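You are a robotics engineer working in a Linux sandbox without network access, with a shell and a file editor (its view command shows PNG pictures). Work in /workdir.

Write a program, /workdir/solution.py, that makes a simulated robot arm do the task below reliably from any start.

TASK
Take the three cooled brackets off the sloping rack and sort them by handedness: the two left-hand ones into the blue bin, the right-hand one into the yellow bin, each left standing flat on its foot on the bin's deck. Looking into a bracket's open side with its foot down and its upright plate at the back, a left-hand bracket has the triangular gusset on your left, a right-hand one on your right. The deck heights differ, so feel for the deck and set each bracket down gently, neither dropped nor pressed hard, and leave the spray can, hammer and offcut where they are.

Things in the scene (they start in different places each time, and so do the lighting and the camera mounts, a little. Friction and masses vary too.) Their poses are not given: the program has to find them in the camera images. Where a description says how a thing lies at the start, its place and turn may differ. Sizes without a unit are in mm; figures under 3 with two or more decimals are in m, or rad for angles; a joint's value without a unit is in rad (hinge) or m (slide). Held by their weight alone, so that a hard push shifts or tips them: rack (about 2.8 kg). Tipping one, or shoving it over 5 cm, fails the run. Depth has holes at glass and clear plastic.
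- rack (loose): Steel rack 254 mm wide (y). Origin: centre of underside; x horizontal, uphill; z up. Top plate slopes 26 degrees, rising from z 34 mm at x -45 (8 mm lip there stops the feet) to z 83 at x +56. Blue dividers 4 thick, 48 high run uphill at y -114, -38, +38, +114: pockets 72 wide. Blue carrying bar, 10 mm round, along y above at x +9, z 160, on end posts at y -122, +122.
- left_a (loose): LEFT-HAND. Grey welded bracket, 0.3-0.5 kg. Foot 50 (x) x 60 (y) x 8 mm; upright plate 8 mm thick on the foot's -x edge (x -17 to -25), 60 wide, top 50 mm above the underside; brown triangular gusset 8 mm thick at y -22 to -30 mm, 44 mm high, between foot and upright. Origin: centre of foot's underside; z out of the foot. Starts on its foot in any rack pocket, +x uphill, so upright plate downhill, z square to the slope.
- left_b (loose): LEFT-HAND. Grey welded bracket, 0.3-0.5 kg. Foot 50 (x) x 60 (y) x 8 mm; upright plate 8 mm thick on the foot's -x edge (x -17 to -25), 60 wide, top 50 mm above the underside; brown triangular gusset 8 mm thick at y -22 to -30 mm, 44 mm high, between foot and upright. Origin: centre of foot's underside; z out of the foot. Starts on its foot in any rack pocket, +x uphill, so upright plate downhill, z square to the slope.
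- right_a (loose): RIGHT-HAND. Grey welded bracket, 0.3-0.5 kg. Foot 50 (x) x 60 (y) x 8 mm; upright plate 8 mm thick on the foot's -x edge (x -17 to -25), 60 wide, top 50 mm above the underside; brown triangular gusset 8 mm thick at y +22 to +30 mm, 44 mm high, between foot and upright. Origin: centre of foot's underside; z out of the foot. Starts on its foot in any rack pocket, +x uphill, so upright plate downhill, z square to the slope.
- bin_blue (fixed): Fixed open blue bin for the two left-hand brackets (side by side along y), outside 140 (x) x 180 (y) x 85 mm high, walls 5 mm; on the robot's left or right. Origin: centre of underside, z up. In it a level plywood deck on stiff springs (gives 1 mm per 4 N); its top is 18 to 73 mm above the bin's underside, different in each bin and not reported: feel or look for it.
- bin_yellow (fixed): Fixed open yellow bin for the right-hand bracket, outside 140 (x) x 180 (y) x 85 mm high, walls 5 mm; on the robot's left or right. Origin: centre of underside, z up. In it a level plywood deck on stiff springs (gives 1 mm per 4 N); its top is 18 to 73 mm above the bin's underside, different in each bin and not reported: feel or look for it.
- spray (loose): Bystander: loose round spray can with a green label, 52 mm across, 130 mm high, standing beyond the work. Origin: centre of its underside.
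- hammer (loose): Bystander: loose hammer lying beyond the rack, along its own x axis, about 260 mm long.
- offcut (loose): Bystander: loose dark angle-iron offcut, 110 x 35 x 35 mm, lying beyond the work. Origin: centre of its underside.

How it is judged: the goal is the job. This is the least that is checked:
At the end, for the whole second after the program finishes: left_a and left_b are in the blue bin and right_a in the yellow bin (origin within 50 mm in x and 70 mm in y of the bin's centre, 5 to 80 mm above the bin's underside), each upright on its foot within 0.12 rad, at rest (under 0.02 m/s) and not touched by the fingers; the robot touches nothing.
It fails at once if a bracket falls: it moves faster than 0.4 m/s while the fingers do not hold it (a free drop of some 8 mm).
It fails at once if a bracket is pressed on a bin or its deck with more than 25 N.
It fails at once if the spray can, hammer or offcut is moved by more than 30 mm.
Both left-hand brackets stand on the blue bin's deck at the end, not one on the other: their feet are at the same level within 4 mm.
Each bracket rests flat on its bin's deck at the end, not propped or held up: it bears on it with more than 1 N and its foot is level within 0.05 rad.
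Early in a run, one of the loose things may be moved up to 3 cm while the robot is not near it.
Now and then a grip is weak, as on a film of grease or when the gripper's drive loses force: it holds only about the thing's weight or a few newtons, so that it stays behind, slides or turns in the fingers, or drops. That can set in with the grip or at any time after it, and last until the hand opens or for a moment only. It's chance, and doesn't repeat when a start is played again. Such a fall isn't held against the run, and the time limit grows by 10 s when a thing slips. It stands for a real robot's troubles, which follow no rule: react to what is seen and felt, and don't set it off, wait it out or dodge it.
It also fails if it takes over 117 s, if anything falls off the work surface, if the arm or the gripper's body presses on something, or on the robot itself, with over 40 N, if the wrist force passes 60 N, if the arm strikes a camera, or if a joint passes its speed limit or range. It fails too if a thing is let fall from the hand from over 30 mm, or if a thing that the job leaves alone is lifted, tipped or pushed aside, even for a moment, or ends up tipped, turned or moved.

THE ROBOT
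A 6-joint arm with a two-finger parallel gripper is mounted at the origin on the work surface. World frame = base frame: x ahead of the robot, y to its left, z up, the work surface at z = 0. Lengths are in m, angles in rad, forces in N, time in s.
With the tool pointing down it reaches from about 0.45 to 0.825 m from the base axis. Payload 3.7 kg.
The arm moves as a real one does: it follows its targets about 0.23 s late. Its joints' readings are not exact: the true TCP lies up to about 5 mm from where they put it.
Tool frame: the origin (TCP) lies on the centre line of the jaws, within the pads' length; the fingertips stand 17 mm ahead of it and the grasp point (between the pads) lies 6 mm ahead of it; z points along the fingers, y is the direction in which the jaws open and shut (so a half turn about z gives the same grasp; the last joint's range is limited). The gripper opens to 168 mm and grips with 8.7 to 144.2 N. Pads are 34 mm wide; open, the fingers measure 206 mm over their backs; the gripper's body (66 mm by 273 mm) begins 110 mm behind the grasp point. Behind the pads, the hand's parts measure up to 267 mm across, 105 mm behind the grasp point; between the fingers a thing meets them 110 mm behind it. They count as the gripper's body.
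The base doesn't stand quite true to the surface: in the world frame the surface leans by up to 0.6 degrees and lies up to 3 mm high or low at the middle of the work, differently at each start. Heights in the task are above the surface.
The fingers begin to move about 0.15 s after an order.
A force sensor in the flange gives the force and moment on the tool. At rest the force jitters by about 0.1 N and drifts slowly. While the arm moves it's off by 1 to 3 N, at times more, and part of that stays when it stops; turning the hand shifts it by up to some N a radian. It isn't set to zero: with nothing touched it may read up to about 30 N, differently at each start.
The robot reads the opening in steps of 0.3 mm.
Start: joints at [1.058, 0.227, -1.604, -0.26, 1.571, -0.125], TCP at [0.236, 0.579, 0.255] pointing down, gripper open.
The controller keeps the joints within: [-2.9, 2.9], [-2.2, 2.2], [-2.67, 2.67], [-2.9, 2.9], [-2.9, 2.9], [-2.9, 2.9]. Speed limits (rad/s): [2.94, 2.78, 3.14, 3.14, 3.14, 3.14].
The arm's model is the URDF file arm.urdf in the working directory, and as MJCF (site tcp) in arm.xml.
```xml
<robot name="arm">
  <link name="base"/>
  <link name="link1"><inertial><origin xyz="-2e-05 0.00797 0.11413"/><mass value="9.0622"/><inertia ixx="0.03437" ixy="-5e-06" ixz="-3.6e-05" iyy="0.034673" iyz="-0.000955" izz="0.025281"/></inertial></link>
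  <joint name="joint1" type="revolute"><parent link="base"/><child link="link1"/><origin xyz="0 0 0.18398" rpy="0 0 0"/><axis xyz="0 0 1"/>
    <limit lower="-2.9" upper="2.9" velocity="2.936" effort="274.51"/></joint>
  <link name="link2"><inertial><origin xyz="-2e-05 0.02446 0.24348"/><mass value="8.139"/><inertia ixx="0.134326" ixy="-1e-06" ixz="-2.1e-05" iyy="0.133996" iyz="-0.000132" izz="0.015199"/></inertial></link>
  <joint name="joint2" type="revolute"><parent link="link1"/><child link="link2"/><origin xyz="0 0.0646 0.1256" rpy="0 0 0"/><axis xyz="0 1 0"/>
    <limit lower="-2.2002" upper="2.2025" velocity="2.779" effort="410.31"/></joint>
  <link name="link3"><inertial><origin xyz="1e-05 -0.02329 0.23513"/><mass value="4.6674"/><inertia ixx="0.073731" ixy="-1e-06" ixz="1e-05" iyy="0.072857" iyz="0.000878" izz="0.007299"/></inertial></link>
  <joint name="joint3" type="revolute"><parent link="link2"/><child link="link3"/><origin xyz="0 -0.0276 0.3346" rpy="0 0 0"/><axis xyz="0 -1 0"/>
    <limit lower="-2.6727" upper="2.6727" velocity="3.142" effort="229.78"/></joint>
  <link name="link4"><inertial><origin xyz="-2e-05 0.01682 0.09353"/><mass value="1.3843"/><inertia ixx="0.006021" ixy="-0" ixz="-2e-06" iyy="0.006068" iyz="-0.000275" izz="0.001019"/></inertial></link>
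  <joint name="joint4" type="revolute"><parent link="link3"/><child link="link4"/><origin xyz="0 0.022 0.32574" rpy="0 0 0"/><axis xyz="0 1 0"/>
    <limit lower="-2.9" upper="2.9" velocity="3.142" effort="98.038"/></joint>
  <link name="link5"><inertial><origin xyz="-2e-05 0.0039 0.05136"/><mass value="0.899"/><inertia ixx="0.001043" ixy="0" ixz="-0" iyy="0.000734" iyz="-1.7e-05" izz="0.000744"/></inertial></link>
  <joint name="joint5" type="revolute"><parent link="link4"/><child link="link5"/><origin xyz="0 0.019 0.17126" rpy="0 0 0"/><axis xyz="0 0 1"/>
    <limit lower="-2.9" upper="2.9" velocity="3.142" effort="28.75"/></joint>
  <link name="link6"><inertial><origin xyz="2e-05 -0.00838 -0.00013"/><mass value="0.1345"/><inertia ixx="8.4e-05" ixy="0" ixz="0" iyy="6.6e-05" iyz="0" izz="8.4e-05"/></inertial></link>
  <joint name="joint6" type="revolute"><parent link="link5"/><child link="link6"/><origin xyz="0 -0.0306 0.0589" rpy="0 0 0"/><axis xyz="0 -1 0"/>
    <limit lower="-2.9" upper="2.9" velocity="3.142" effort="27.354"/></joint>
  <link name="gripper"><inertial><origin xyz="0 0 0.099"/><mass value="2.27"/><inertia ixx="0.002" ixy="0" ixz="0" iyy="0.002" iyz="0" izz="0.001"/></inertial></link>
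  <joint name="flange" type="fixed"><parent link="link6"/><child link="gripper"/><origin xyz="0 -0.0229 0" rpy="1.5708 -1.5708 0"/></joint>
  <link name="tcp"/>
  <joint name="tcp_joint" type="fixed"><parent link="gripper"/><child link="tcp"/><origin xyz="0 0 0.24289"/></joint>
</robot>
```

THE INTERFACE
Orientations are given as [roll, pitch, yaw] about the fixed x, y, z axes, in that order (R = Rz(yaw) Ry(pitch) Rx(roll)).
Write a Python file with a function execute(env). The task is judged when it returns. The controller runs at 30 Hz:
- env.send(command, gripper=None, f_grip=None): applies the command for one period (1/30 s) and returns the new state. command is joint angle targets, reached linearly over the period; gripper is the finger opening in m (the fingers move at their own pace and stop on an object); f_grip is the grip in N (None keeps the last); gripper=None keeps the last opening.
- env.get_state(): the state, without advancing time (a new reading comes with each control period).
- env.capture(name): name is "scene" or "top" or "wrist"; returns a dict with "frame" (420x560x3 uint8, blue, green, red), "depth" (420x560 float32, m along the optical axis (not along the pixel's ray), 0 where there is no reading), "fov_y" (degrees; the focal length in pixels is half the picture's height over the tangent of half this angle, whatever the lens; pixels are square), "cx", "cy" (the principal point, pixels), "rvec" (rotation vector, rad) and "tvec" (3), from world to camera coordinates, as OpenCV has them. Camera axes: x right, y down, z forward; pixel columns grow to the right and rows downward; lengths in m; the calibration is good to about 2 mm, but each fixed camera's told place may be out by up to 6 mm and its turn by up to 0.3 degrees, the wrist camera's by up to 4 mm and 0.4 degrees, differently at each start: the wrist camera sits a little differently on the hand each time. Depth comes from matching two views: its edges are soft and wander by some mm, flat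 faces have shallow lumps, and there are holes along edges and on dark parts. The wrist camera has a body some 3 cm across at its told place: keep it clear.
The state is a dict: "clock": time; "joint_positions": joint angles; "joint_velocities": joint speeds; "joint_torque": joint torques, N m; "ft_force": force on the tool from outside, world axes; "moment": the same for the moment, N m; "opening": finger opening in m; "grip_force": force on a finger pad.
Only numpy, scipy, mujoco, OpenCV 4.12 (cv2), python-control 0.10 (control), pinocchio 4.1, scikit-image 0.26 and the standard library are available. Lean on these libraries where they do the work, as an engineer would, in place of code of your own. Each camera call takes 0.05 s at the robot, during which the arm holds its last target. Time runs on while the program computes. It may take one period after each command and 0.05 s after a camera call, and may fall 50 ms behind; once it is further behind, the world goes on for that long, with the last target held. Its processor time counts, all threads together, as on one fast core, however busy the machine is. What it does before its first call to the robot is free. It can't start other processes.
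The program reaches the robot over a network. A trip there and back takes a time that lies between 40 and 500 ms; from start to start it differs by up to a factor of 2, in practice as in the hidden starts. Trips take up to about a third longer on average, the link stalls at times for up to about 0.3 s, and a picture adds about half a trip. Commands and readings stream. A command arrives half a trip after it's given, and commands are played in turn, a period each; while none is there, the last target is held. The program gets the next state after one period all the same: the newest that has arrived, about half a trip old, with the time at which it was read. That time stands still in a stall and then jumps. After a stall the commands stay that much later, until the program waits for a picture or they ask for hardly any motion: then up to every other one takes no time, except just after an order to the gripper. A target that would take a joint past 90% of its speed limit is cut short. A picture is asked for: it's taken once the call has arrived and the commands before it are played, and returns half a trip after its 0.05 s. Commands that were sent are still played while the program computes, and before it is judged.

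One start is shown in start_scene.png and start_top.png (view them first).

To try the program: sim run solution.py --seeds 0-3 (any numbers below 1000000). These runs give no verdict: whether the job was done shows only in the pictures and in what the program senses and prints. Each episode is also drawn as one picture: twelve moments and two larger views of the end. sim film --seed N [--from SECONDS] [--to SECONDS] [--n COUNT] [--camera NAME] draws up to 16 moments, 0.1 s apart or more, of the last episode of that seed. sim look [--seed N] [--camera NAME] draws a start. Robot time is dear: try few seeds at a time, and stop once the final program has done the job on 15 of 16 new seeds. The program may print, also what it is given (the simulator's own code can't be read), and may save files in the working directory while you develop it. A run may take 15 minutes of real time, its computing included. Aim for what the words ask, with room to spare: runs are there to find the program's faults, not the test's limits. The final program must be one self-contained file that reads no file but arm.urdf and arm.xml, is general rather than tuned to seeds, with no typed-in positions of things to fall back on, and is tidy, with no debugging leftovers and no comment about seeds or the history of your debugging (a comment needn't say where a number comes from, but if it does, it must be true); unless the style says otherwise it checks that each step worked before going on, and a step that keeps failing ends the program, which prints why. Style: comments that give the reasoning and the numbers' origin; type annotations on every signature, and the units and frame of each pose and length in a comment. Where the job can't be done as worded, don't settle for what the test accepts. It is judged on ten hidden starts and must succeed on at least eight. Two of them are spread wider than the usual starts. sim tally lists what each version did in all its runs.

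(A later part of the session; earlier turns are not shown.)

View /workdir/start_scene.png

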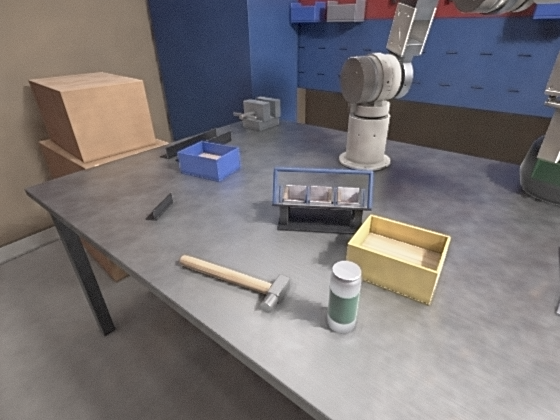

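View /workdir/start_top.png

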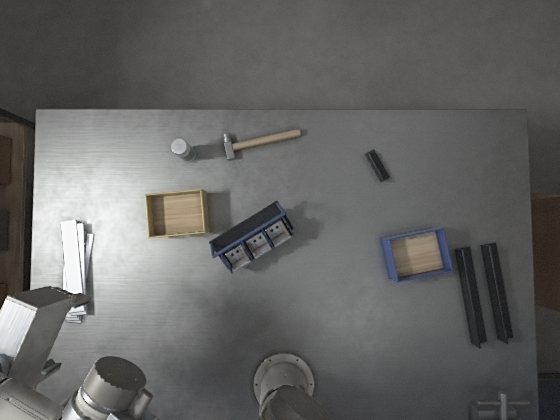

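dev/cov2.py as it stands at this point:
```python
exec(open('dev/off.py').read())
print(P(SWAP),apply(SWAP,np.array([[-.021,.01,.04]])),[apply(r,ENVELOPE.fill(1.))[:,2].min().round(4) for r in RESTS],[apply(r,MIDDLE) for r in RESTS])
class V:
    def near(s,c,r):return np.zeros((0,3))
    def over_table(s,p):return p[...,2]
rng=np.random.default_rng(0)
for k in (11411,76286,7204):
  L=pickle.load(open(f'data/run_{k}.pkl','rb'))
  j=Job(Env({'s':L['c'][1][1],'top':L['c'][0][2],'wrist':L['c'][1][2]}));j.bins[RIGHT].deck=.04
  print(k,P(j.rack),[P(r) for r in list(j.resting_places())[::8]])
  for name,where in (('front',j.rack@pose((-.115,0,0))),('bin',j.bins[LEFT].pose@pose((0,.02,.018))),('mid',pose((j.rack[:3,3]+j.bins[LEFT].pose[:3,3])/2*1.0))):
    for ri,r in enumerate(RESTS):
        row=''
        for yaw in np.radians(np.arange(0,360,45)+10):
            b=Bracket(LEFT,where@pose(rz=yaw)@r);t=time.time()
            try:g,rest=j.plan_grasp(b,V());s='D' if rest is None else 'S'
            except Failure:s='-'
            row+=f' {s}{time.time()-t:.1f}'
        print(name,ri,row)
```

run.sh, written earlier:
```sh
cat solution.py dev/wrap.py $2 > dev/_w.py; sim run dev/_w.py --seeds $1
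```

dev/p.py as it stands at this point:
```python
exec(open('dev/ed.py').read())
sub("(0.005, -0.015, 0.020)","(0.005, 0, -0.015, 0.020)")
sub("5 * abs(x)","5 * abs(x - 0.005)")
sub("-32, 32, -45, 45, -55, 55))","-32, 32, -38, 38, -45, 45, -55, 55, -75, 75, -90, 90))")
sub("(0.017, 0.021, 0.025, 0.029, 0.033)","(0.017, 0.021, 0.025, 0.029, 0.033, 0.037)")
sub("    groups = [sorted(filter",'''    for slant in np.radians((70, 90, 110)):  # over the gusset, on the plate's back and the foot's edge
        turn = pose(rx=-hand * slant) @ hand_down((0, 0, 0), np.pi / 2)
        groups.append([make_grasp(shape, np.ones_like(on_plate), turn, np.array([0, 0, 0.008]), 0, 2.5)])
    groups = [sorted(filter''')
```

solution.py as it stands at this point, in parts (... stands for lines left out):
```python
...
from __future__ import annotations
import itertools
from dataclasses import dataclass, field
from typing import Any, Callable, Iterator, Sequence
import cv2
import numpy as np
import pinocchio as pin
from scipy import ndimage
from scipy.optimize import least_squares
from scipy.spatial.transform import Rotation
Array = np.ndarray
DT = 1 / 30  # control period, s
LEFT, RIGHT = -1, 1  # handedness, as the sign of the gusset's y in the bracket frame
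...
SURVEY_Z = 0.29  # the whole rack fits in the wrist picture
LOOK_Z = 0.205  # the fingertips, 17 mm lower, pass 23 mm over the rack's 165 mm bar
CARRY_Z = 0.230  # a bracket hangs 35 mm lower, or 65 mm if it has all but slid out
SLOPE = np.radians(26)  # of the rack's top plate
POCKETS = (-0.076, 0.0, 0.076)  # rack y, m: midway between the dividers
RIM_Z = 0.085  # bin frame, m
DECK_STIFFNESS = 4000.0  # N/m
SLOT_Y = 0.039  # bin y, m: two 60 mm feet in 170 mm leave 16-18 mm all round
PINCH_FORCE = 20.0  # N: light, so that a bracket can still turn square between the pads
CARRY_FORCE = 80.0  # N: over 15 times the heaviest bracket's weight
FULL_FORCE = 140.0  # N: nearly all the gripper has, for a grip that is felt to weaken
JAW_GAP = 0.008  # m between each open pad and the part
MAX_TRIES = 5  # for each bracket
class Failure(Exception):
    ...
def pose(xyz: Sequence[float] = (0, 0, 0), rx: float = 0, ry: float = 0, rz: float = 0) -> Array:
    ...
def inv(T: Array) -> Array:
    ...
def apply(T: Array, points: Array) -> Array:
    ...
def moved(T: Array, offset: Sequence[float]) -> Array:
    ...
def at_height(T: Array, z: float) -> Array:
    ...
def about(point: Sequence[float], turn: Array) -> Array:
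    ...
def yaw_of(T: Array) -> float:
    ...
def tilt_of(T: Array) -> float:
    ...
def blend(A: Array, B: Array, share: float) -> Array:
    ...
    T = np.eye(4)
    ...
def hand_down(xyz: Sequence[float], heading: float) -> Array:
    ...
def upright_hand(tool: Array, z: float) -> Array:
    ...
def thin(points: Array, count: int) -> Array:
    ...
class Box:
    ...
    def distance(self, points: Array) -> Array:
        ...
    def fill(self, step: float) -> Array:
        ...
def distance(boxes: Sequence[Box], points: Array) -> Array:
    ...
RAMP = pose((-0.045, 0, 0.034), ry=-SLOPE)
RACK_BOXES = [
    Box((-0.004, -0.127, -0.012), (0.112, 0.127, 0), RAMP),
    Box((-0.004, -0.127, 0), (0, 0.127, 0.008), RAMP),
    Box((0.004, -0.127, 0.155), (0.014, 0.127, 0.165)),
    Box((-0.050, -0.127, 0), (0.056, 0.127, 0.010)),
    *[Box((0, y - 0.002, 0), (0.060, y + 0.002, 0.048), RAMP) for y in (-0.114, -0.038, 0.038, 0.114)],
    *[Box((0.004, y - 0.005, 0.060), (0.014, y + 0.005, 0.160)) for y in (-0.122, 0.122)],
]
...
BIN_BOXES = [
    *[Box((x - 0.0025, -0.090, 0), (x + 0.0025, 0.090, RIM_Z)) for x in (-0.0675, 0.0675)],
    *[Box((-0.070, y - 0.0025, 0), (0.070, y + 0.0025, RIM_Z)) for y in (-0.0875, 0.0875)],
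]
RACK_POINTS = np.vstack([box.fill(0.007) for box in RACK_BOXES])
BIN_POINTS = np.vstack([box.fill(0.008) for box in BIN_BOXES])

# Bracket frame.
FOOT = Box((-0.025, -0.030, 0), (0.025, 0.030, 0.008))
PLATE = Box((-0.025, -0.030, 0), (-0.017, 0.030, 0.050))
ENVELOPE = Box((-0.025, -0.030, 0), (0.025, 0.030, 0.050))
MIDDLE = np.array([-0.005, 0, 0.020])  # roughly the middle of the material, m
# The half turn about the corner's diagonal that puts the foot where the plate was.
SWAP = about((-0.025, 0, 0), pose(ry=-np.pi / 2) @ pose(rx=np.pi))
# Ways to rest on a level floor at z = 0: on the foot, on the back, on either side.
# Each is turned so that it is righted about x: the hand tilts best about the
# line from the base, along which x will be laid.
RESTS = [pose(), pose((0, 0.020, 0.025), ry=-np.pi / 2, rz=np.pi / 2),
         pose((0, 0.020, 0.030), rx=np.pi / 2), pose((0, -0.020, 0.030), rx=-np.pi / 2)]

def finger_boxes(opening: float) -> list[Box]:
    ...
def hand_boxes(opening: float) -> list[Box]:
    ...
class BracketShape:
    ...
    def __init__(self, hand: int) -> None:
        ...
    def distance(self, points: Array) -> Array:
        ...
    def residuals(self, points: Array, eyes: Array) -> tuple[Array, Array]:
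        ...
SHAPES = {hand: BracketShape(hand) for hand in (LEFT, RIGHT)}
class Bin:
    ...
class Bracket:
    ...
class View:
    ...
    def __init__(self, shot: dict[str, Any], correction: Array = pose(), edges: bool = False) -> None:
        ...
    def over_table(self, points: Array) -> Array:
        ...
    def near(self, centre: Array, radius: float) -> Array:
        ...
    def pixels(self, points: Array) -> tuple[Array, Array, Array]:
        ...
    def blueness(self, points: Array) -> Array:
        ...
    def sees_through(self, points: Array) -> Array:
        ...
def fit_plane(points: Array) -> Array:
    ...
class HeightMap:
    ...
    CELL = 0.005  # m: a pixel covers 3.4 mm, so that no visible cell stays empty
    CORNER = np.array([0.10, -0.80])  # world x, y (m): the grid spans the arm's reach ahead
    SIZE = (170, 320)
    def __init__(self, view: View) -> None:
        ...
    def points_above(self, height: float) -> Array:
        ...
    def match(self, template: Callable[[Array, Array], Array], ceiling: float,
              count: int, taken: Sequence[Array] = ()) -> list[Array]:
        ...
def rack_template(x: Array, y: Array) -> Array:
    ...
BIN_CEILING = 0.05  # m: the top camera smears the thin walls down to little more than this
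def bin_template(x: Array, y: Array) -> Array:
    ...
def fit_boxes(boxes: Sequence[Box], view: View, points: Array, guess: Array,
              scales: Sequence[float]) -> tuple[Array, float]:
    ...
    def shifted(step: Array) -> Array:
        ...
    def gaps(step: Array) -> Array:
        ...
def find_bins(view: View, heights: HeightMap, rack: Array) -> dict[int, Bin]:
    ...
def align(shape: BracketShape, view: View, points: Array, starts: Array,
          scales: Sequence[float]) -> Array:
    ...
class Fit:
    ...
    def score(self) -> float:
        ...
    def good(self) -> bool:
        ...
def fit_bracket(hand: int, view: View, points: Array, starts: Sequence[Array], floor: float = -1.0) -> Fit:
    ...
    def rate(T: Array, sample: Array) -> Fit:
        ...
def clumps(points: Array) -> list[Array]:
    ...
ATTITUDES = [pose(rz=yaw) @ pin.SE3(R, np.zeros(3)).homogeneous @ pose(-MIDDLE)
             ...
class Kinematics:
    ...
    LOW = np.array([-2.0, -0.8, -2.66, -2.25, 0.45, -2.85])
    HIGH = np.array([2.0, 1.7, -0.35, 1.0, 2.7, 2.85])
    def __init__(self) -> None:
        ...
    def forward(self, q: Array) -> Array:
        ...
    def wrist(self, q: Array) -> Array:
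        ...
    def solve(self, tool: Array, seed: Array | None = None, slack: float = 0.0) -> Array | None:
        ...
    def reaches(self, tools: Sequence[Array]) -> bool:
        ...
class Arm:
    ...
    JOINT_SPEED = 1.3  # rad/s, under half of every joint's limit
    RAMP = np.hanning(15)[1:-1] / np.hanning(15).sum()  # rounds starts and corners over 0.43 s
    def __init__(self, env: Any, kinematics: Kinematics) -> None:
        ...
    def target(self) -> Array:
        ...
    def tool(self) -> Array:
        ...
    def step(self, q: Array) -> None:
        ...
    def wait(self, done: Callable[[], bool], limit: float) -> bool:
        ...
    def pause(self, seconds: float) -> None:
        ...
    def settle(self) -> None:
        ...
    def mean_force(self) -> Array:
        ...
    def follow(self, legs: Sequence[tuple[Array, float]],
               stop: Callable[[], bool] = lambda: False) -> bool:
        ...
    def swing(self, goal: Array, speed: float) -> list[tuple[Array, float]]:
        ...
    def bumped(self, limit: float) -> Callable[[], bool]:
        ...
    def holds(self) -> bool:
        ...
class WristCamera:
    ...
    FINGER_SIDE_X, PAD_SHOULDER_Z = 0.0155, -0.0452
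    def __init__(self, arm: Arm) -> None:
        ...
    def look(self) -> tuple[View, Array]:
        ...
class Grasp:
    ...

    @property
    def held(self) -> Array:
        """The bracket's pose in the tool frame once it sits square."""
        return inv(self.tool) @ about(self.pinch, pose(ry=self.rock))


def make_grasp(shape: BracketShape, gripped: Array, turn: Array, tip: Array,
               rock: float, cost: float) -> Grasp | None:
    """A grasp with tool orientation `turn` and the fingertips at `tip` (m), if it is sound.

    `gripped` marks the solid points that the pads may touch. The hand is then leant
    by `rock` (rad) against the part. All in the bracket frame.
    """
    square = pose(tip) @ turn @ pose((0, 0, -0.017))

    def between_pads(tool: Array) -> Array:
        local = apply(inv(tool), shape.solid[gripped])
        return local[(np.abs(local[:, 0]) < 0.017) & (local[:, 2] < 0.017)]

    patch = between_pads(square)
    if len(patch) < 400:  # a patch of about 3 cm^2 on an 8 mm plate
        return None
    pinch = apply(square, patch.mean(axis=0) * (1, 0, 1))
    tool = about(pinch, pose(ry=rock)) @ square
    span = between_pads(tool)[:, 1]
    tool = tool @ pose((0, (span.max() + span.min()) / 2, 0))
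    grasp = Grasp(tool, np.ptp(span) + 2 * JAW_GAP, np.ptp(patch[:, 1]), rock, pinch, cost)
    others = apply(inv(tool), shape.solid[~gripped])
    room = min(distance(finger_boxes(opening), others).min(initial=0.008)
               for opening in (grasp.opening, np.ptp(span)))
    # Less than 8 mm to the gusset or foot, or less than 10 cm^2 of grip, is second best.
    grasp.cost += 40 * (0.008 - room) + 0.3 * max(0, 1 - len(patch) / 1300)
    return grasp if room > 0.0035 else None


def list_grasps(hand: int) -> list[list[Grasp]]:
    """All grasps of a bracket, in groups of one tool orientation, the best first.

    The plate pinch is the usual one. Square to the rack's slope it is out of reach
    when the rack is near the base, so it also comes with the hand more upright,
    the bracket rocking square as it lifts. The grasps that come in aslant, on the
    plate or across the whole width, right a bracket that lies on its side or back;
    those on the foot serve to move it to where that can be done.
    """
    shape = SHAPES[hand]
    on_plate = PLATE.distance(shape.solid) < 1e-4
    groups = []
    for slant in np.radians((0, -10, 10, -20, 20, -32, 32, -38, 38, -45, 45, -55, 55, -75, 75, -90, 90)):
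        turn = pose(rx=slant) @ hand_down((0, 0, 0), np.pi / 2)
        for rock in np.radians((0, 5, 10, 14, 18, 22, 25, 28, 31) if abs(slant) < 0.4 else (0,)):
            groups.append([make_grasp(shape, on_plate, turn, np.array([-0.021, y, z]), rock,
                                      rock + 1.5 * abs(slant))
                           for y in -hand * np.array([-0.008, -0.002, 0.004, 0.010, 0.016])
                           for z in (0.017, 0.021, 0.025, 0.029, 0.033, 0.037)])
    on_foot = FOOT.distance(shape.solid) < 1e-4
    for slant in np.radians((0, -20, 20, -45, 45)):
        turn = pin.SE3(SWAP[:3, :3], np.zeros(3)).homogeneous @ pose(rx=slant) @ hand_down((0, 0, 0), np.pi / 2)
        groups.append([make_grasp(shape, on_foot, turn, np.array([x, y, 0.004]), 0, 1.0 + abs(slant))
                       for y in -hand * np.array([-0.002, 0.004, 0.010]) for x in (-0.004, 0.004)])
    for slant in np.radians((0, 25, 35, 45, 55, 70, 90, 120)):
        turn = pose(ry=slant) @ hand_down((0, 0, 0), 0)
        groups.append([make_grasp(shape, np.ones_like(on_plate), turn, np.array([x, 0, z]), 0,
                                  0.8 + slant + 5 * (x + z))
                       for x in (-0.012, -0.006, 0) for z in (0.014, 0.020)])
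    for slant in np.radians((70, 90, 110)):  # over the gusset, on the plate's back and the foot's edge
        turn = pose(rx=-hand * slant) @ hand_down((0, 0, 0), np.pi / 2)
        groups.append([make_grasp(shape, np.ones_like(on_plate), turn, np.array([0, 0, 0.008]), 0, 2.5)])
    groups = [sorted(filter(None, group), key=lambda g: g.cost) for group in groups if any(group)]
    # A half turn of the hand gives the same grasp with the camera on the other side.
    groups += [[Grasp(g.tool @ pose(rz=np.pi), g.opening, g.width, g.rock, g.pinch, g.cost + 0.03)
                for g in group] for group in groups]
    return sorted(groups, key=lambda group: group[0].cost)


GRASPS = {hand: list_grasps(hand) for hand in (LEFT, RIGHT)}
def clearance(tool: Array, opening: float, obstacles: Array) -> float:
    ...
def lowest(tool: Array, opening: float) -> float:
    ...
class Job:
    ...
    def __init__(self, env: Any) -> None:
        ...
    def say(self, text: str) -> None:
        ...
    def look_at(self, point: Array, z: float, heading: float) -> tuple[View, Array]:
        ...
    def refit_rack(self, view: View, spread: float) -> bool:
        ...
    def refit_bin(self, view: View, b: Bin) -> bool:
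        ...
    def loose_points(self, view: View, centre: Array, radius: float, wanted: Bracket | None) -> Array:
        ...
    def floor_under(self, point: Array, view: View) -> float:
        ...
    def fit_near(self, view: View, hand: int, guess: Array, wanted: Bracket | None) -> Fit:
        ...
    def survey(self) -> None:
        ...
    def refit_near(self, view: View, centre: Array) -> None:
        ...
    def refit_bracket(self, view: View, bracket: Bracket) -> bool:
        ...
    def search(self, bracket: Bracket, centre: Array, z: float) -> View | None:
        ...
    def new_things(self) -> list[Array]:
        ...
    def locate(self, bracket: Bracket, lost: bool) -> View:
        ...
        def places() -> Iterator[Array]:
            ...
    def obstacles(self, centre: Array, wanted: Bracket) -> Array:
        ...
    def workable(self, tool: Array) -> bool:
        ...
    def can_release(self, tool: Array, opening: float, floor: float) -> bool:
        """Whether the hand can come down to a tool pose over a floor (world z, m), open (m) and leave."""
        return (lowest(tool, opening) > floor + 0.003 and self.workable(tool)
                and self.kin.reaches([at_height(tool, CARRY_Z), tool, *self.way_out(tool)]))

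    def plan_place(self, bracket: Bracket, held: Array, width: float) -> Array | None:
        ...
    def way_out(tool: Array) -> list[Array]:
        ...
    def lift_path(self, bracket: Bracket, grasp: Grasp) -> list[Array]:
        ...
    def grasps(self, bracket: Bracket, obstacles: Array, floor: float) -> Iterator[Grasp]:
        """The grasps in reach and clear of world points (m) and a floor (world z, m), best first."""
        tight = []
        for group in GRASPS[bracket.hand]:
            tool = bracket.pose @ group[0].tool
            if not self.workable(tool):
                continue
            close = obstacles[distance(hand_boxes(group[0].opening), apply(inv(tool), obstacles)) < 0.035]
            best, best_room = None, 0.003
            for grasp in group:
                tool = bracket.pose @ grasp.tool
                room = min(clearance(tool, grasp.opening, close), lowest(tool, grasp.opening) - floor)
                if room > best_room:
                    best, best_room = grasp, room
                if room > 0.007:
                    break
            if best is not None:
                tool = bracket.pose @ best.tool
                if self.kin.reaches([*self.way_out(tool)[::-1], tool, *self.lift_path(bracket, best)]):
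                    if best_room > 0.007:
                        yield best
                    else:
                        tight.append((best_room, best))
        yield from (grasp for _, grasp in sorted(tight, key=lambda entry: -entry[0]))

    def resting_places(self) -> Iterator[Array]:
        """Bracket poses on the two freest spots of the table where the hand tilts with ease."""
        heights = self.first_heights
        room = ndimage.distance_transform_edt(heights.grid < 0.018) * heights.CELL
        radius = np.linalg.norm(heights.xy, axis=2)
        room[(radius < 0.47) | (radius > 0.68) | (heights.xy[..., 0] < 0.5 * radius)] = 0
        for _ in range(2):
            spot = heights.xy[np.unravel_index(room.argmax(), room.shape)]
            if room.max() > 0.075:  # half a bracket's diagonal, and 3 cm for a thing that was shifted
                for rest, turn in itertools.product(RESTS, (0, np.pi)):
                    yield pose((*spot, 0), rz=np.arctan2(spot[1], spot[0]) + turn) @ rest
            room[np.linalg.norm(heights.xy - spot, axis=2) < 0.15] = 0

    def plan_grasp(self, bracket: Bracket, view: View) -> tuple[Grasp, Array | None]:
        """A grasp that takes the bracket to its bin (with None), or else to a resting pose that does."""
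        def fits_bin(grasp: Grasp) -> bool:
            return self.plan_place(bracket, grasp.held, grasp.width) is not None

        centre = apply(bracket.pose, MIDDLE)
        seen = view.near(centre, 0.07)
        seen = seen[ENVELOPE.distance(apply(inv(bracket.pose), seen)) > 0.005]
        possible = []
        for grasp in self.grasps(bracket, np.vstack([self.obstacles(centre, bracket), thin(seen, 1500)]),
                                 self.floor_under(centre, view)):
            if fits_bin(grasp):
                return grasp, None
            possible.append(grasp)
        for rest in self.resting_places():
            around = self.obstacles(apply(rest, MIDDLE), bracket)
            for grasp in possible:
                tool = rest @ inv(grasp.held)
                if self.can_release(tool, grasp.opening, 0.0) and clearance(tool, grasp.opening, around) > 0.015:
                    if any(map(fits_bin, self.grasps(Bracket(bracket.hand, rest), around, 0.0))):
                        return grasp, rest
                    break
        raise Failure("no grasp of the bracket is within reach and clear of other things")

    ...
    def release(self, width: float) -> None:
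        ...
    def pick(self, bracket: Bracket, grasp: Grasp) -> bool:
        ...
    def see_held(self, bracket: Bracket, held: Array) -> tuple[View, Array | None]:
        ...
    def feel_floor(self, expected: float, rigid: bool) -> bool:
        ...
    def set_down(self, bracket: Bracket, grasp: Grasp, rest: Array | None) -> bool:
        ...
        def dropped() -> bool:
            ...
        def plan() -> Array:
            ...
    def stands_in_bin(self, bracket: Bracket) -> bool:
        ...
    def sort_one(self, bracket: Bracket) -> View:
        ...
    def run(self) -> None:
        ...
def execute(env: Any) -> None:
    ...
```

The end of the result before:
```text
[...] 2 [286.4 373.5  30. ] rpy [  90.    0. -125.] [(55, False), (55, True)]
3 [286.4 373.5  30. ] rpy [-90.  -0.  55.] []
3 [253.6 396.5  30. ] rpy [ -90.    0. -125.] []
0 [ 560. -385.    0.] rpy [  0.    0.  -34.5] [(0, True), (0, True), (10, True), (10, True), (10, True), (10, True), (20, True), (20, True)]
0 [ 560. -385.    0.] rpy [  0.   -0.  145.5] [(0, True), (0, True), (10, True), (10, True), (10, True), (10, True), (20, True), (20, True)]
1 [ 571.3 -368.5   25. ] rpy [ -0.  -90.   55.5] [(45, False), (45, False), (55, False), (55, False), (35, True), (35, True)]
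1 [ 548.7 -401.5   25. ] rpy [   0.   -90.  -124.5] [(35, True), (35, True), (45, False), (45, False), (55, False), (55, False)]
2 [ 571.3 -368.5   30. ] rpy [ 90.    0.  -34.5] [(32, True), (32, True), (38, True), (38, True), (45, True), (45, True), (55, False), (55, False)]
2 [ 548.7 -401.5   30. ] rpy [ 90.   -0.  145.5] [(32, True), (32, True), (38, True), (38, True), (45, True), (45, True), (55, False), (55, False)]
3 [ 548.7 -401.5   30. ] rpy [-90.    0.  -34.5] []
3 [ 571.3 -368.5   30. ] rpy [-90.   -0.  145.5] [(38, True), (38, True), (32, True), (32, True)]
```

```bash
cd /workdir; cat > dev/p.py <<'E'
exec(open('dev/ed.py').read())
between("def list_grasps","    groups = [sorted(filter",'''def list_grasps(hand: int) -> list[list[Grasp]]:
    """All grasps of a bracket, in groups of one tool orientation, the best first.

    Costs rise with the rock and the slant (rad), and from one kind to the next.
    """
    shape = SHAPES[hand]
    on_plate, on_foot = (part.distance(shape.solid) < 1e-4 for part in (PLATE, FOOT))
    whole = np.ones_like(on_plate)
    pinch = hand_down((0, 0, 0), np.pi / 2)  # the jaws along x
    sideways = -hand * np.array([-0.008, -0.002, 0.004, 0.010, 0.016])  # y, m: away from the gusset
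    groups = []
    # On the upright plate: the usual grasp. Square to the rack's slope it is out of reach
    # when the rack is near the base, so it also comes with the hand more upright, the
    # bracket rocking square as it lifts. Well aslant, it rights a bracket on its side.
    for slant in np.radians([0] + [side * angle for angle in (10, 20, 32, 38, 45, 55, 75, 90) for side in (-1, 1)]):
        for rock in np.radians((0, 5, 10, 14, 18, 22, 25, 28, 31) if abs(slant) < 0.4 else (0,)):
            groups.append([make_grasp(shape, on_plate, pose(rx=slant) @ pinch, (-0.021, y, z), rock,
                                      rock + 1.5 * abs(slant))
                           for y in sideways for z in np.arange(0.017, 0.038, 0.004)])
    # On the foot: moves a bracket that lies on its back, or rolls it onto its side.
    for slant in np.radians((0, -20, 20, -38, 38, -45, 45)):
        groups.append([make_grasp(shape, on_foot, SWAP @ pose(rx=slant) @ pinch, (x, y, 0.004), 0, 1.0 + abs(slant))
                       for y in sideways for x in (-0.004, 0.004, 0.010)])
    # Across the width, into the corner: rights a bracket on its back. One pad holds only
    # the edges of plate and foot, so its corners go to 3.5 mm from their outer faces.
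    for slant in np.radians((35, 45, 55)):
        tip = (-0.0215 + 0.017 * np.cos(slant), 0, 0.0035 + 0.017 * np.sin(slant))
        groups.append([make_grasp(shape, whole, pose(ry=slant) @ hand_down((0, 0, 0), 0), tip, 0, 1.5)])
    # Over the gusset, on the plate's back and the foot's edge: moves one that lies gusset up.
    for slant in np.radians((70, 90, 110)):
        groups.append([make_grasp(shape, whole, pose(rx=-hand * slant) @ pinch, (0, 0, 0.008), 0, 2.5)])
''')
sub("turn: Array, tip: Array,","turn: Array, tip: Sequence[float],")
sub("square = pose(tip) @ turn @ pose((0, 0, -0.017))","square = moved(turn, tip - turn[:3, 3]) @ pose((0, 0, -0.017))")
sub("SWAP = about((-0.025, 0, 0), pose(ry=-np.pi / 2) @ pose(rx=np.pi))","SWAP = pose(rx=np.pi, ry=-np.pi / 2)")
sub("moved(turn, tip - turn[:3, 3]) @ pose((0, 0, -0.017))","pose(tip) @ turn @ pose((0, 0, -0.017))")
sub("# The half turn about the corner's diagonal that puts the foot where the plate was.","# The half turn that exchanges the directions of foot and plate.")
sub("lowest(tool, grasp.opening) - floor)","lowest(tool, grasp.opening) - floor + 0.001)")
sub("lowest(tool, opening) > floor + 0.003","lowest(tool, opening) > floor + 0.0015")
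sub('''        seen = seen[ENVELOPE.distance(apply(inv(bracket.pose), seen)) > 0.005]
''','''        floor = self.floor_under(centre, view)
        seen = seen[(ENVELOPE.distance(apply(inv(bracket.pose), seen)) > 0.005) & (seen[:, 2] > floor + 0.004)]
''')
sub(''', thin(seen, 1500)]),
                                 self.floor_under(centre, view)):''',''', thin(seen, 1500)]), floor):''')
between('        """Bracket poses on the two freest',"    def plan_grasp",'''        """Bracket poses on three free spots of the table, where the hand tilts with ease."""
        heights = self.first_heights
        room = ndimage.distance_transform_edt(heights.grid < 0.018) * heights.CELL
        radius = np.linalg.norm(heights.xy, axis=2)
        # 75 mm is half a bracket's diagonal, and 3 cm for a thing that was shifted.
        free = (room > 0.075) & (np.abs(radius - 0.56) < 0.1) & (heights.xy[..., 0] > 0.5 * radius)
        merit = np.minimum(room, 0.16) - 0.3 * np.abs(radius - 0.56)
        for _ in range(3):
            if free.any():
                spot = heights.xy[free][merit[free].argmax()]
                for rest, turn in itertools.product(RESTS, (0, np.pi)):
                    yield pose((*spot, 0), rz=np.arctan2(spot[1], spot[0]) + turn) @ rest
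                free &= np.linalg.norm(heights.xy - spot, axis=2) > 0.12

''')
E
python3 dev/p.py; OMP_NUM_THREADS=1 python3 dev/cov2.py
```

```text
import 12.721593856811523 [132, 132]
[0. 0. 0.] rpy [180. -90.   0.] [[ 0.04  -0.01  -0.021]] [np.float64(0.0), np.float64(0.0), np.float64(0.0), np.float64(0.0)] [array([-0.005,  0.   ,  0.02 ]), array([-0.  ,  0.  ,  0.02]), array([-0.005,  0.   ,  0.03 ]), array([-0.005,  0.   ,  0.03 ])]
11411 [530. 120.   0.] rpy [ 0. -0. 21.] ['[ 365. -415.    0.] rpy [  0.    0.  -48.7]', '[ 245. -420.    0.] rpy [  0.    0.  -59.7]', '[ 370. -285.    0.] rpy [  0.    0.  -37.6]']
front 0  S1.5 D0.0 D0.0 D0.2 D0.1 D0.1 D0.0 D0.2
front 1  S0.2 S0.3 -0.2 S0.4 S0.3 S0.4 -0.2 D0.2
front 2  -0.3 S0.2 S0.4 -0.3 -0.3 S0.2 S0.2 D0.0
front 3  D0.1 S0.1 S0.1 D0.1 -0.1 S0.2 S0.2 S0.2
bin 0  D0.0 D0.0 D0.0 D0.0 D0.0 D0.0 D0.0 D0.0
bin 1  S0.2 S0.2 S0.2 S0.2 S0.2 S0.2 S0.2 S0.2
bin 2  S0.2 S0.1 S0.1 S0.2 S0.2 S0.3 S0.3 S0.2
bin 3  S0.1 S0.1 S0.1 S0.2 S0.1 S0.1 S0.2 S0.2
mid 0  D0.0 D0.1 D0.1 D0.0 D0.0 D0.0 D0.1 D0.0
mid 1  S0.4 S0.3 S0.3 S0.3 S0.3 S0.3 S0.2 S0.2
mid 2  D0.1 S0.2 S0.3 S0.2 S0.1 S0.2 S0.2 D0.1
mid 3  S0.2 S0.1 S0.1 S0.2 S0.2 S0.1 S0.1 S0.2
76286 [ 650. -120.    0.] rpy [  0.   0. -21.] ['[460.  10.   0.] rpy [ 0.  -0.   1.2]', '[290. 500.   0.] rpy [ 0.  -0.  59.9]', '[550.  90.   0.] rpy [ 0.  -0.   9.3]']
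front 0  D0.5 D0.0 D0.0 D0.1 D0.1 D0.1 D0.0 D0.1
front 1  S0.3 S0.4 -0.2 S0.4 S0.3 S0.5 -0.2 D0.2
front 2  -0.3 S0.3 S0.2 -0.4 -0.3 D0.0 S0.1 S0.3
front 3  D0.1 S0.2 S0.1 D0.0 -0.1 S0.2 S0.1 S0.2
bin 0  D0.0 D0.0 D0.0 D0.0 D0.0 D0.0 D0.0 D0.0
bin 1  S0.2 S0.2 S0.3 S0.2 S0.2 S0.2 S0.2 S0.2
bin 2  D0.0 D0.1 D0.1 S0.2 D0.2 S0.3 S0.1 S0.1
bin 3  S0.2 S0.2 S0.1 S0.1 S0.2 S0.2 S0.2 S0.1
mid 0  D0.0 D0.0 D0.0 D0.0 D0.0 D0.0 D0.0 D0.0
mid 1  S0.2 S0.4 S0.2 S0.4 S0.4 S0.4 S0.3 D0.2
mid 2  S0.3 S0.3 S0.1 D0.1 D0.1 S0.2 S0.1 S0.2
mid 3  S0.2 S0.2 S0.1 S0.2 S0.2 S0.2 S0.1 S0.2
7204 [520. -20.   0.] rpy [ 0. -0.  0.] ['[270. 385.   0.] rpy [ 0. -0. 55.]', '[ 290. -500.    0.] rpy [  0.    0.  -59.9]', '[ 545. -355.    0.] rpy [  0.    0.  -33.1]']
front 0  D1.1 D0.0 D0.0 D0.5 -0.8 D0.3 D0.0 D0.5
front 1  S0.4 -0.2 -0.3 S0.6 S0.6 -0.2 -0.2 S0.5
front 2  -0.3 S0.4 S0.5 -0.4 -0.3 S0.1 -0.1 -0.1
front 3  D0.0 S0.2 S0.2 -0.1 -0.1 S0.3 S0.3 -0.1
bin 0  D0.0 D0.0 D0.0 D0.0 D0.0 D0.0 D0.0 D0.0
bin 1  S0.4 S0.4 S0.4 S0.4 -0.7 S0.4 S0.4 S0.4
bin 2  D0.1 D0.1 S0.2 S0.2 D0.2 S0.3 D0.1 S0.2
bin 3  S0.3 S0.3 S0.3 S0.3 S0.3 S0.3 S0.3 S0.2
mid 0  D0.0 D0.3 -0.9 D1.7 D0.0 D0.1 D0.2 D0.0
mid 1  S0.5 S0.5 S0.5 -0.3 -0.2 S0.5 S0.5 S0.5
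mid 2  S0.5 -0.5 -0.3 D0.1 D0.2 S0.4 S0.2 -0.2
mid 3  S0.4 -0.1 -0.1 S0.4 S0.4 -0.2 -0.1 -0.2
```

```bash
cd /workdir; sed -i 's/^PLAN=.*/PLAN={0:{1:1.9},11411:{1:0.35},76286:{3:5.0},7204:{2:1.9},21139:{1:0.7}}/; s/T+.35/T+.3/' dev/inj.py; sh dev/run.sh 4,6,8,9 dev/inj.py > out.txt; grep -v -e drawn -e printed -e survey out.txt | cut -c1-190
```

```text
seed 4: ran (16.75 s, 0.53 s of it while the program computed)
  peaks (forces smoothed over 0.04 s; joint_speed as a share of its limit): {'wrist_N': 7.5, 'joint_speed': 0.41}
    inject {1: 0.35}
        3.9-  5.6 cpu0.32 locate: ('[532.2  36.5  48.8] rpy [ -1.6 -26.2  21.3]', 'in rack', '[ 24.9 -75.    0.4] rpy [-1.2 -0.2  0.9]')
        5.6-  5.6 cpu0.10 plan_grasp: ('[-20.7   4.   38. ] rpy [-170.    0.   90.]', 10, False)
        5.6- 11.4 cpu0.13 pick: (True, 0.002212, [[-9.6, -2.3, -6.1], [4.3, 3.1, 6.8]])
    [ 11.4 s] the left-hand bracket slipped out of the fingers
       11.9- 13.4 cpu0.42 search: (True, array([0.5196, 0.0322, 0.0645]))
       13.4- 15.1 cpu0.41 search: (True, array([0.429 , 0.012 , 0.0247]))
       11.9- 15.1 cpu0.83 locate: ('[443.   24.7  29.1] rpy [ 37.2 -89.5   5.4]', 'in rack', '[-62.5 -56.8  21.3] rpy [ 22.9 -63.5  -0.3]')
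    stopped: no grasp of the bracket is within reach and clear of other things
    log 11411
seed 6: ran (64.93 s, 0.53 s of it while the program computed)
  peaks (forces smoothed over 0.04 s; joint_speed as a share of its limit): {'wrist_N': 9.69, 'joint_speed': 0.41}
    inject {3: 5.0}
        4.1-  5.7 cpu0.23 locate: ('[ 597.5 -177.4   48.9] rpy [ -1.8 -25.6 -22.5]', 'in rack', '[ 25.6 -78.    0.8] rpy [-1.1  0.4  1.5]')
        5.7-  5.7 cpu0.04 plan_grasp: ('[-21.   4.  34.] rpy [180.  -0.  90.]', 0, False)
        5.7- 11.9 cpu0.12 pick: (True, 0.007584, [[-5.0, -2.6, -6.1], [3.7, 2.1, 5.8]])
       13.7- 14.4 cpu0.11 see_held: [1.3 0.1 0.1] rpy [ 1.4  0.3 -1.7]
       15.7- 22.5 cpu0.23 feel_floor: (True, [[-3.0, -2.6, -2.6], [0.3, 0.0, 12.3]], 'dz', np.float64(-35.4))
       22.5- 23.2 cpu0.16 see_held: [-0.   0.2  0.1] rpy [-0.1  0.   0.6]
         in bin True [ 6.  39.3 22.7] rpy [-0.2  0.6  3.1] deck 23.7 [417.2 268.1   5.5] rpy [ 0.  0. -6.]
    [ 25.5 s] a left-hand bracket stands in the blue bin
       25.5- 27.8 cpu0.29 locate: ('[ 628.8 -105.2   48.6] rpy [  0.9 -25.7 -23.3]', 'in rack', '[24.6  1.1  0.7] rpy [1.2 0.3 0.6]')
       27.8- 27.8 cpu0.05 plan_grasp: ('[-21.  -4.  34.] rpy [180.  -0.  90.]', 0, False)
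       27.8- 33.9 cpu0.13 pick: (True, 0.007584, [[-7.3, -2.8, -6.3], [4.2, 2.0, 7.0]])
       35.4- 36.1 cpu0.18 see_held: [2.2 0.9 0.2] rpy [-0.9  0.3 -1.4]
       37.2- 43.6 cpu0.20 feel_floor: (True, [[-2.5, -1.5, -1.5], [0.2, 2.1, 14.2]], 'dz', np.float64(-35.5))
       43.6- 44.3 cpu0.17 see_held: [ 0.   0.4 -0.1] rpy [0.4 0.  0. ]
         in bin True [ 4.8 -0.7 64.4] rpy [ 0.3  0.5 -0.5] deck 65.6 [ 406.  -389.3    4.5] rpy [ 0.  -0.   6.5]
    [ 46.5 s] a right-hand bracket stands in the yellow bin
       46.5- 48.6 cpu0.31 locate: ('[659.8 -34.4  48.7] rpy [ -1.6 -25.9 -23.2]', 'in rack', '[23.7 78.2  1.2] rpy [-1.2  0.1  0.7]')
       48.6- 48.6 cpu0.05 plan_grasp: ('[-21.   4.  34.] rpy [180.  -0.  90.]', 0, False)
       48.6- 54.6 cpu0.20 pick: (True, 0.007584, [[-3.7, -3.2, -6.0], [3.8, 1.7, 5.8]])
       56.0- 56.7 cpu0.17 see_held: [ 1.5 -0.6  0.1] rpy [ 1.2  0.3 -0.8]
       58.0- 59.3 cpu0.05 feel_floor: (False, [[-1.7, -0.2, -0.3], [0.0, 0.6, 4.5]], 'dz', np.float64(-2.2))
    [ 59.3 s] the left-hand bracket slipped out of the fingers
       60.1- 61.9 cpu0.63 search: (True, array([0.4173, 0.2264, 0.1227]))
       61.9- 63.4 cpu0.65 search: (True, array([0.4194, 0.2266, 0.0471]))
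       60.1- 63.4 cpu1.28 locate: ('[424.1 226.1  27.2] rpy [-0.6  0.3 -3.4]', 'in rack', '[-274.5  220.2  122.7] rpy [ 9.2 24.5 22.8]')
         in bin True [  6.1 -36.6  22. ] rpy [-0.6  0.3  0.3] deck 22.0 [420.3 263.1   5.2] rpy [ 0.   0.  -3.6]
    [ 63.4 s] a left-hand bracket stands in the blue bin
         in bin True [ 4.5 44.4 22. ] rpy [-0.6  0.5  1. ] deck 22.0 [420.3 263.1   5.2] rpy [ 0.   0.  -3.6]
    done: all three brackets are sorted
    log 76286
seed 8: ran (36.28 s, 0.39 s of it while the program computed)
  peaks (forces smoothed over 0.04 s; joint_speed as a share of its limit): {'wrist_N': 14.05, 'joint_speed': 0.4}
    inject {2: 1.9}
        3.8-  5.3 cpu0.24 locate: ('[498.1 -95.3  45.7] rpy [  1.2 -26.3  -1.9]', 'in rack', '[ 25.9 -77.9   0.2] rpy [ 1.1 -0.3 -0.1]')
        5.3-  5.3 cpu0.07 plan_grasp: ('[-19.8  -4.   41.8] rpy [-166.    0.   90.]', 14, False)
        5.3- 10.9 cpu0.12 pick: (True, 0.007584, [[-8.6, -2.7, -8.0], [1.8, 2.3, 7.0]])
       12.0- 12.7 cpu0.17 see_held: [3.  0.6 0.4] rpy [-0.8 -0.  -1.9]
       13.9- 19.3 cpu0.20 feel_floor: (True, [[-4.4, -1.8, -1.4], [0.0, 1.9, 14.0]], 'dz', np.float64(-27.2))
       19.3- 20.0 cpu0.21 see_held: [-0.   0.4  0. ] rpy [ 0.4 -0.2  0.5]
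         in bin True [ 6.5 -0.8 38.6] rpy [-0.2 -0.3  2.1] deck 39.4 [ 369.7 -285.3    1. ] rpy [ 0.   0.  -4.6]
    [ 22.3 s] a right-hand bracket stands in the yellow bin
       22.3- 24.0 cpu0.26 locate: ('[499.8 -17.   45.6] rpy [ -1.9 -26.   -0.3]', 'in rack', '[25.7  0.9 -0. ] rpy [-1.1  0.   1.5]')
       24.0- 24.0 cpu0.06 plan_grasp: ('[-19.8   4.   41.8] rpy [-166.    0.   90.]', 14, False)
       24.0- 29.8 cpu0.12 pick: (True, 0.007584, [[-11.1, -2.2, -7.5], [2.8, 2.4, 9.3]])
    [ 30.8 s] the grip weakens; squeezing harder
    [ 31.2 s] the left-hand bracket slipped out of the fingers
       31.6- 33.4 cpu0.38 search: (True, array([0.5252, 0.2048, 0.2083]))
       33.4- 34.8 cpu0.49 search: (True, array([0.508 , 0.1903, 0.0132]))
       31.6- 34.8 cpu0.88 locate: ('[524.7 194.4  24.4] rpy [-179.    43.9   13.1]', 'in rack', '[ 32.8 212.3 -26.9] rpy [-161.2   68.1   30.3]')
    stopped: no grasp of the bracket is within reach and clear of other things
    log 7204
seed 9: ran (72.35 s, 0.53 s of it while the program computed)
  peaks (forces smoothed over 0.04 s; joint_speed as a share of its limit): {'wrist_N': 12.84, 'joint_speed': 0.41}
    inject {1: 0.7}
        3.8-  5.2 cpu0.29 locate: ('[ 527.2 -161.4   46. ] rpy [ -1.  -25.6   3. ]', 'in rack', '[ 24.3 -73.7   0.6] rpy [-1.   0.4 -0. ]')
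        5.2-  5.2 cpu0.05 plan_grasp: ('[-21.   4.  34.] rpy [180.  -0.  90.]', 0, False)
        5.2- 10.8 cpu0.12 pick: (True, 0.0031599999999999996, [[-7.2, -3.1, -4.5], [5.0, 2.0, 6.9]])
    [ 10.8 s] the left-hand bracket slipped out of the fingers
       11.4- 13.0 cpu0.49 search: (True, array([ 0.5141, -0.1617,  0.0618]))
       13.0- 14.4 cpu0.49 search: (True, array([ 0.513 , -0.1613,  0.0621]))
       11.4- 14.4 cpu0.98 locate: ('[ 525.9 -161.7   45.9] rpy [ -1.5 -25.6   3.4]', 'in rack', '[ 24.4 -73.7   0.4] rpy [-1.1  0.4  0.8]')
       14.4- 14.4 cpu0.08 plan_grasp: ('[-20.8   4.   38. ] rpy [-175.    0.   90.]', 5, False)
       14.4- 20.4 cpu0.12 pick: (True, 0.007584, [[-6.5, -1.6, -5.8], [6.0, 2.3, 8.2]])
       22.3- 22.9 cpu0.16 see_held: [ 1.9  0.5 -0.6] rpy [ 1.4 -0.5 -2.3]
       24.1- 29.7 cpu0.17 feel_floor: (True, [[-2.9, -2.2, -0.8], [1.2, 0.1, 13.7]], 'dz', np.float64(-31.7))
       29.7- 30.4 cpu0.15 see_held: [-0.2  0.3  0. ] rpy [0.1 0.2 1.3]
         in bin True [ 6.4 40.  55.7] rpy [0.1 0.1 3.3] deck 56.8 [512.6 282.   -1.1] rpy [ 0.  -0.   9.4]
    [ 32.5 s] a left-hand bracket stands in the blue bin
       32.5- 34.7 cpu0.35 locate: ('[523.  -89.9  45.7] rpy [  0.8 -25.9   2.2]', 'in rack', '[24.5 -2.2  0.5] rpy [ 0.6  0.1 -0.5]')
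       34.7- 34.7 cpu0.11 plan_grasp: ('[-20.7  -4.   38. ] rpy [-170.    0.   90.]', 10, False)
       34.7- 40.4 cpu0.19 pick: (True, 0.007584, [[-10.4, -1.9, -6.3], [1.4, 1.4, 9.5]])
       41.4- 42.1 cpu0.24 see_held: [ 2.2 -0.3 -0.3] rpy [-0.4 -0.2 -1.5]
       43.2- 48.8 cpu0.24 feel_floor: (True, [[-3.0, -1.6, -0.9], [1.2, 1.9, 14.2]], 'dz', np.float64(-31.3))
       48.8- 49.4 cpu0.26 see_held: [0.3 0.2 0. ] rpy [0.2 0.  0.1]
         in bin True [ 6.5 -0.  47. ] rpy [0.  0.  2.1] deck 48.1 [ 358.4 -260.1    2.1] rpy [  0.    0.  -10.1]
    [ 51.6 s] a right-hand bracket stands in the yellow bin
       51.6- 53.3 cpu0.32 locate: ('[518.8  -9.8  45.4] rpy [ -1.6 -25.4   4.1]', 'in rack', '[24.6 77.7  0.4] rpy [-1.1  0.6  1. ]')
       53.3- 53.3 cpu0.09 plan_grasp: ('[-20.7   4.   38. ] rpy [-170.    0.   90.]', 10, False)
       53.3- 59.1 cpu0.22 pick: (True, 0.007584, [[-6.5, -2.5, -5.0], [3.9, 2.6, 10.7]])
       60.3- 61.0 cpu0.20 see_held: [ 1.3  0.6 -0.1] rpy [ 1.2 -0.3 -2.5]
       62.2- 68.0 cpu0.27 feel_floor: (True, [[-3.3, -0.2, 0.0], [0.8, 2.6, 14.1]], 'dz', np.float64(-32.0))
       68.0- 68.7 cpu0.21 see_held: [ 0.7  0.2 -0. ] rpy [-0.  -0.2  1.1]
         in bin True [  7.4 -38.1  54.7] rpy [0.1 0.1 3.4] deck 55.8 [514.3 275.7  -0.7] rpy [ 0.  -0.   9.9]
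    [ 70.9 s] a left-hand bracket stands in the blue bin
         in bin True [ 5.4 47.1 54.8] rpy [0.1 0.6 3. ] deck 55.8 [514.3 275.7  -0.7] rpy [ 0.  -0.   9.9]
    done: all three brackets are sorted
    log 21139
4 run
```

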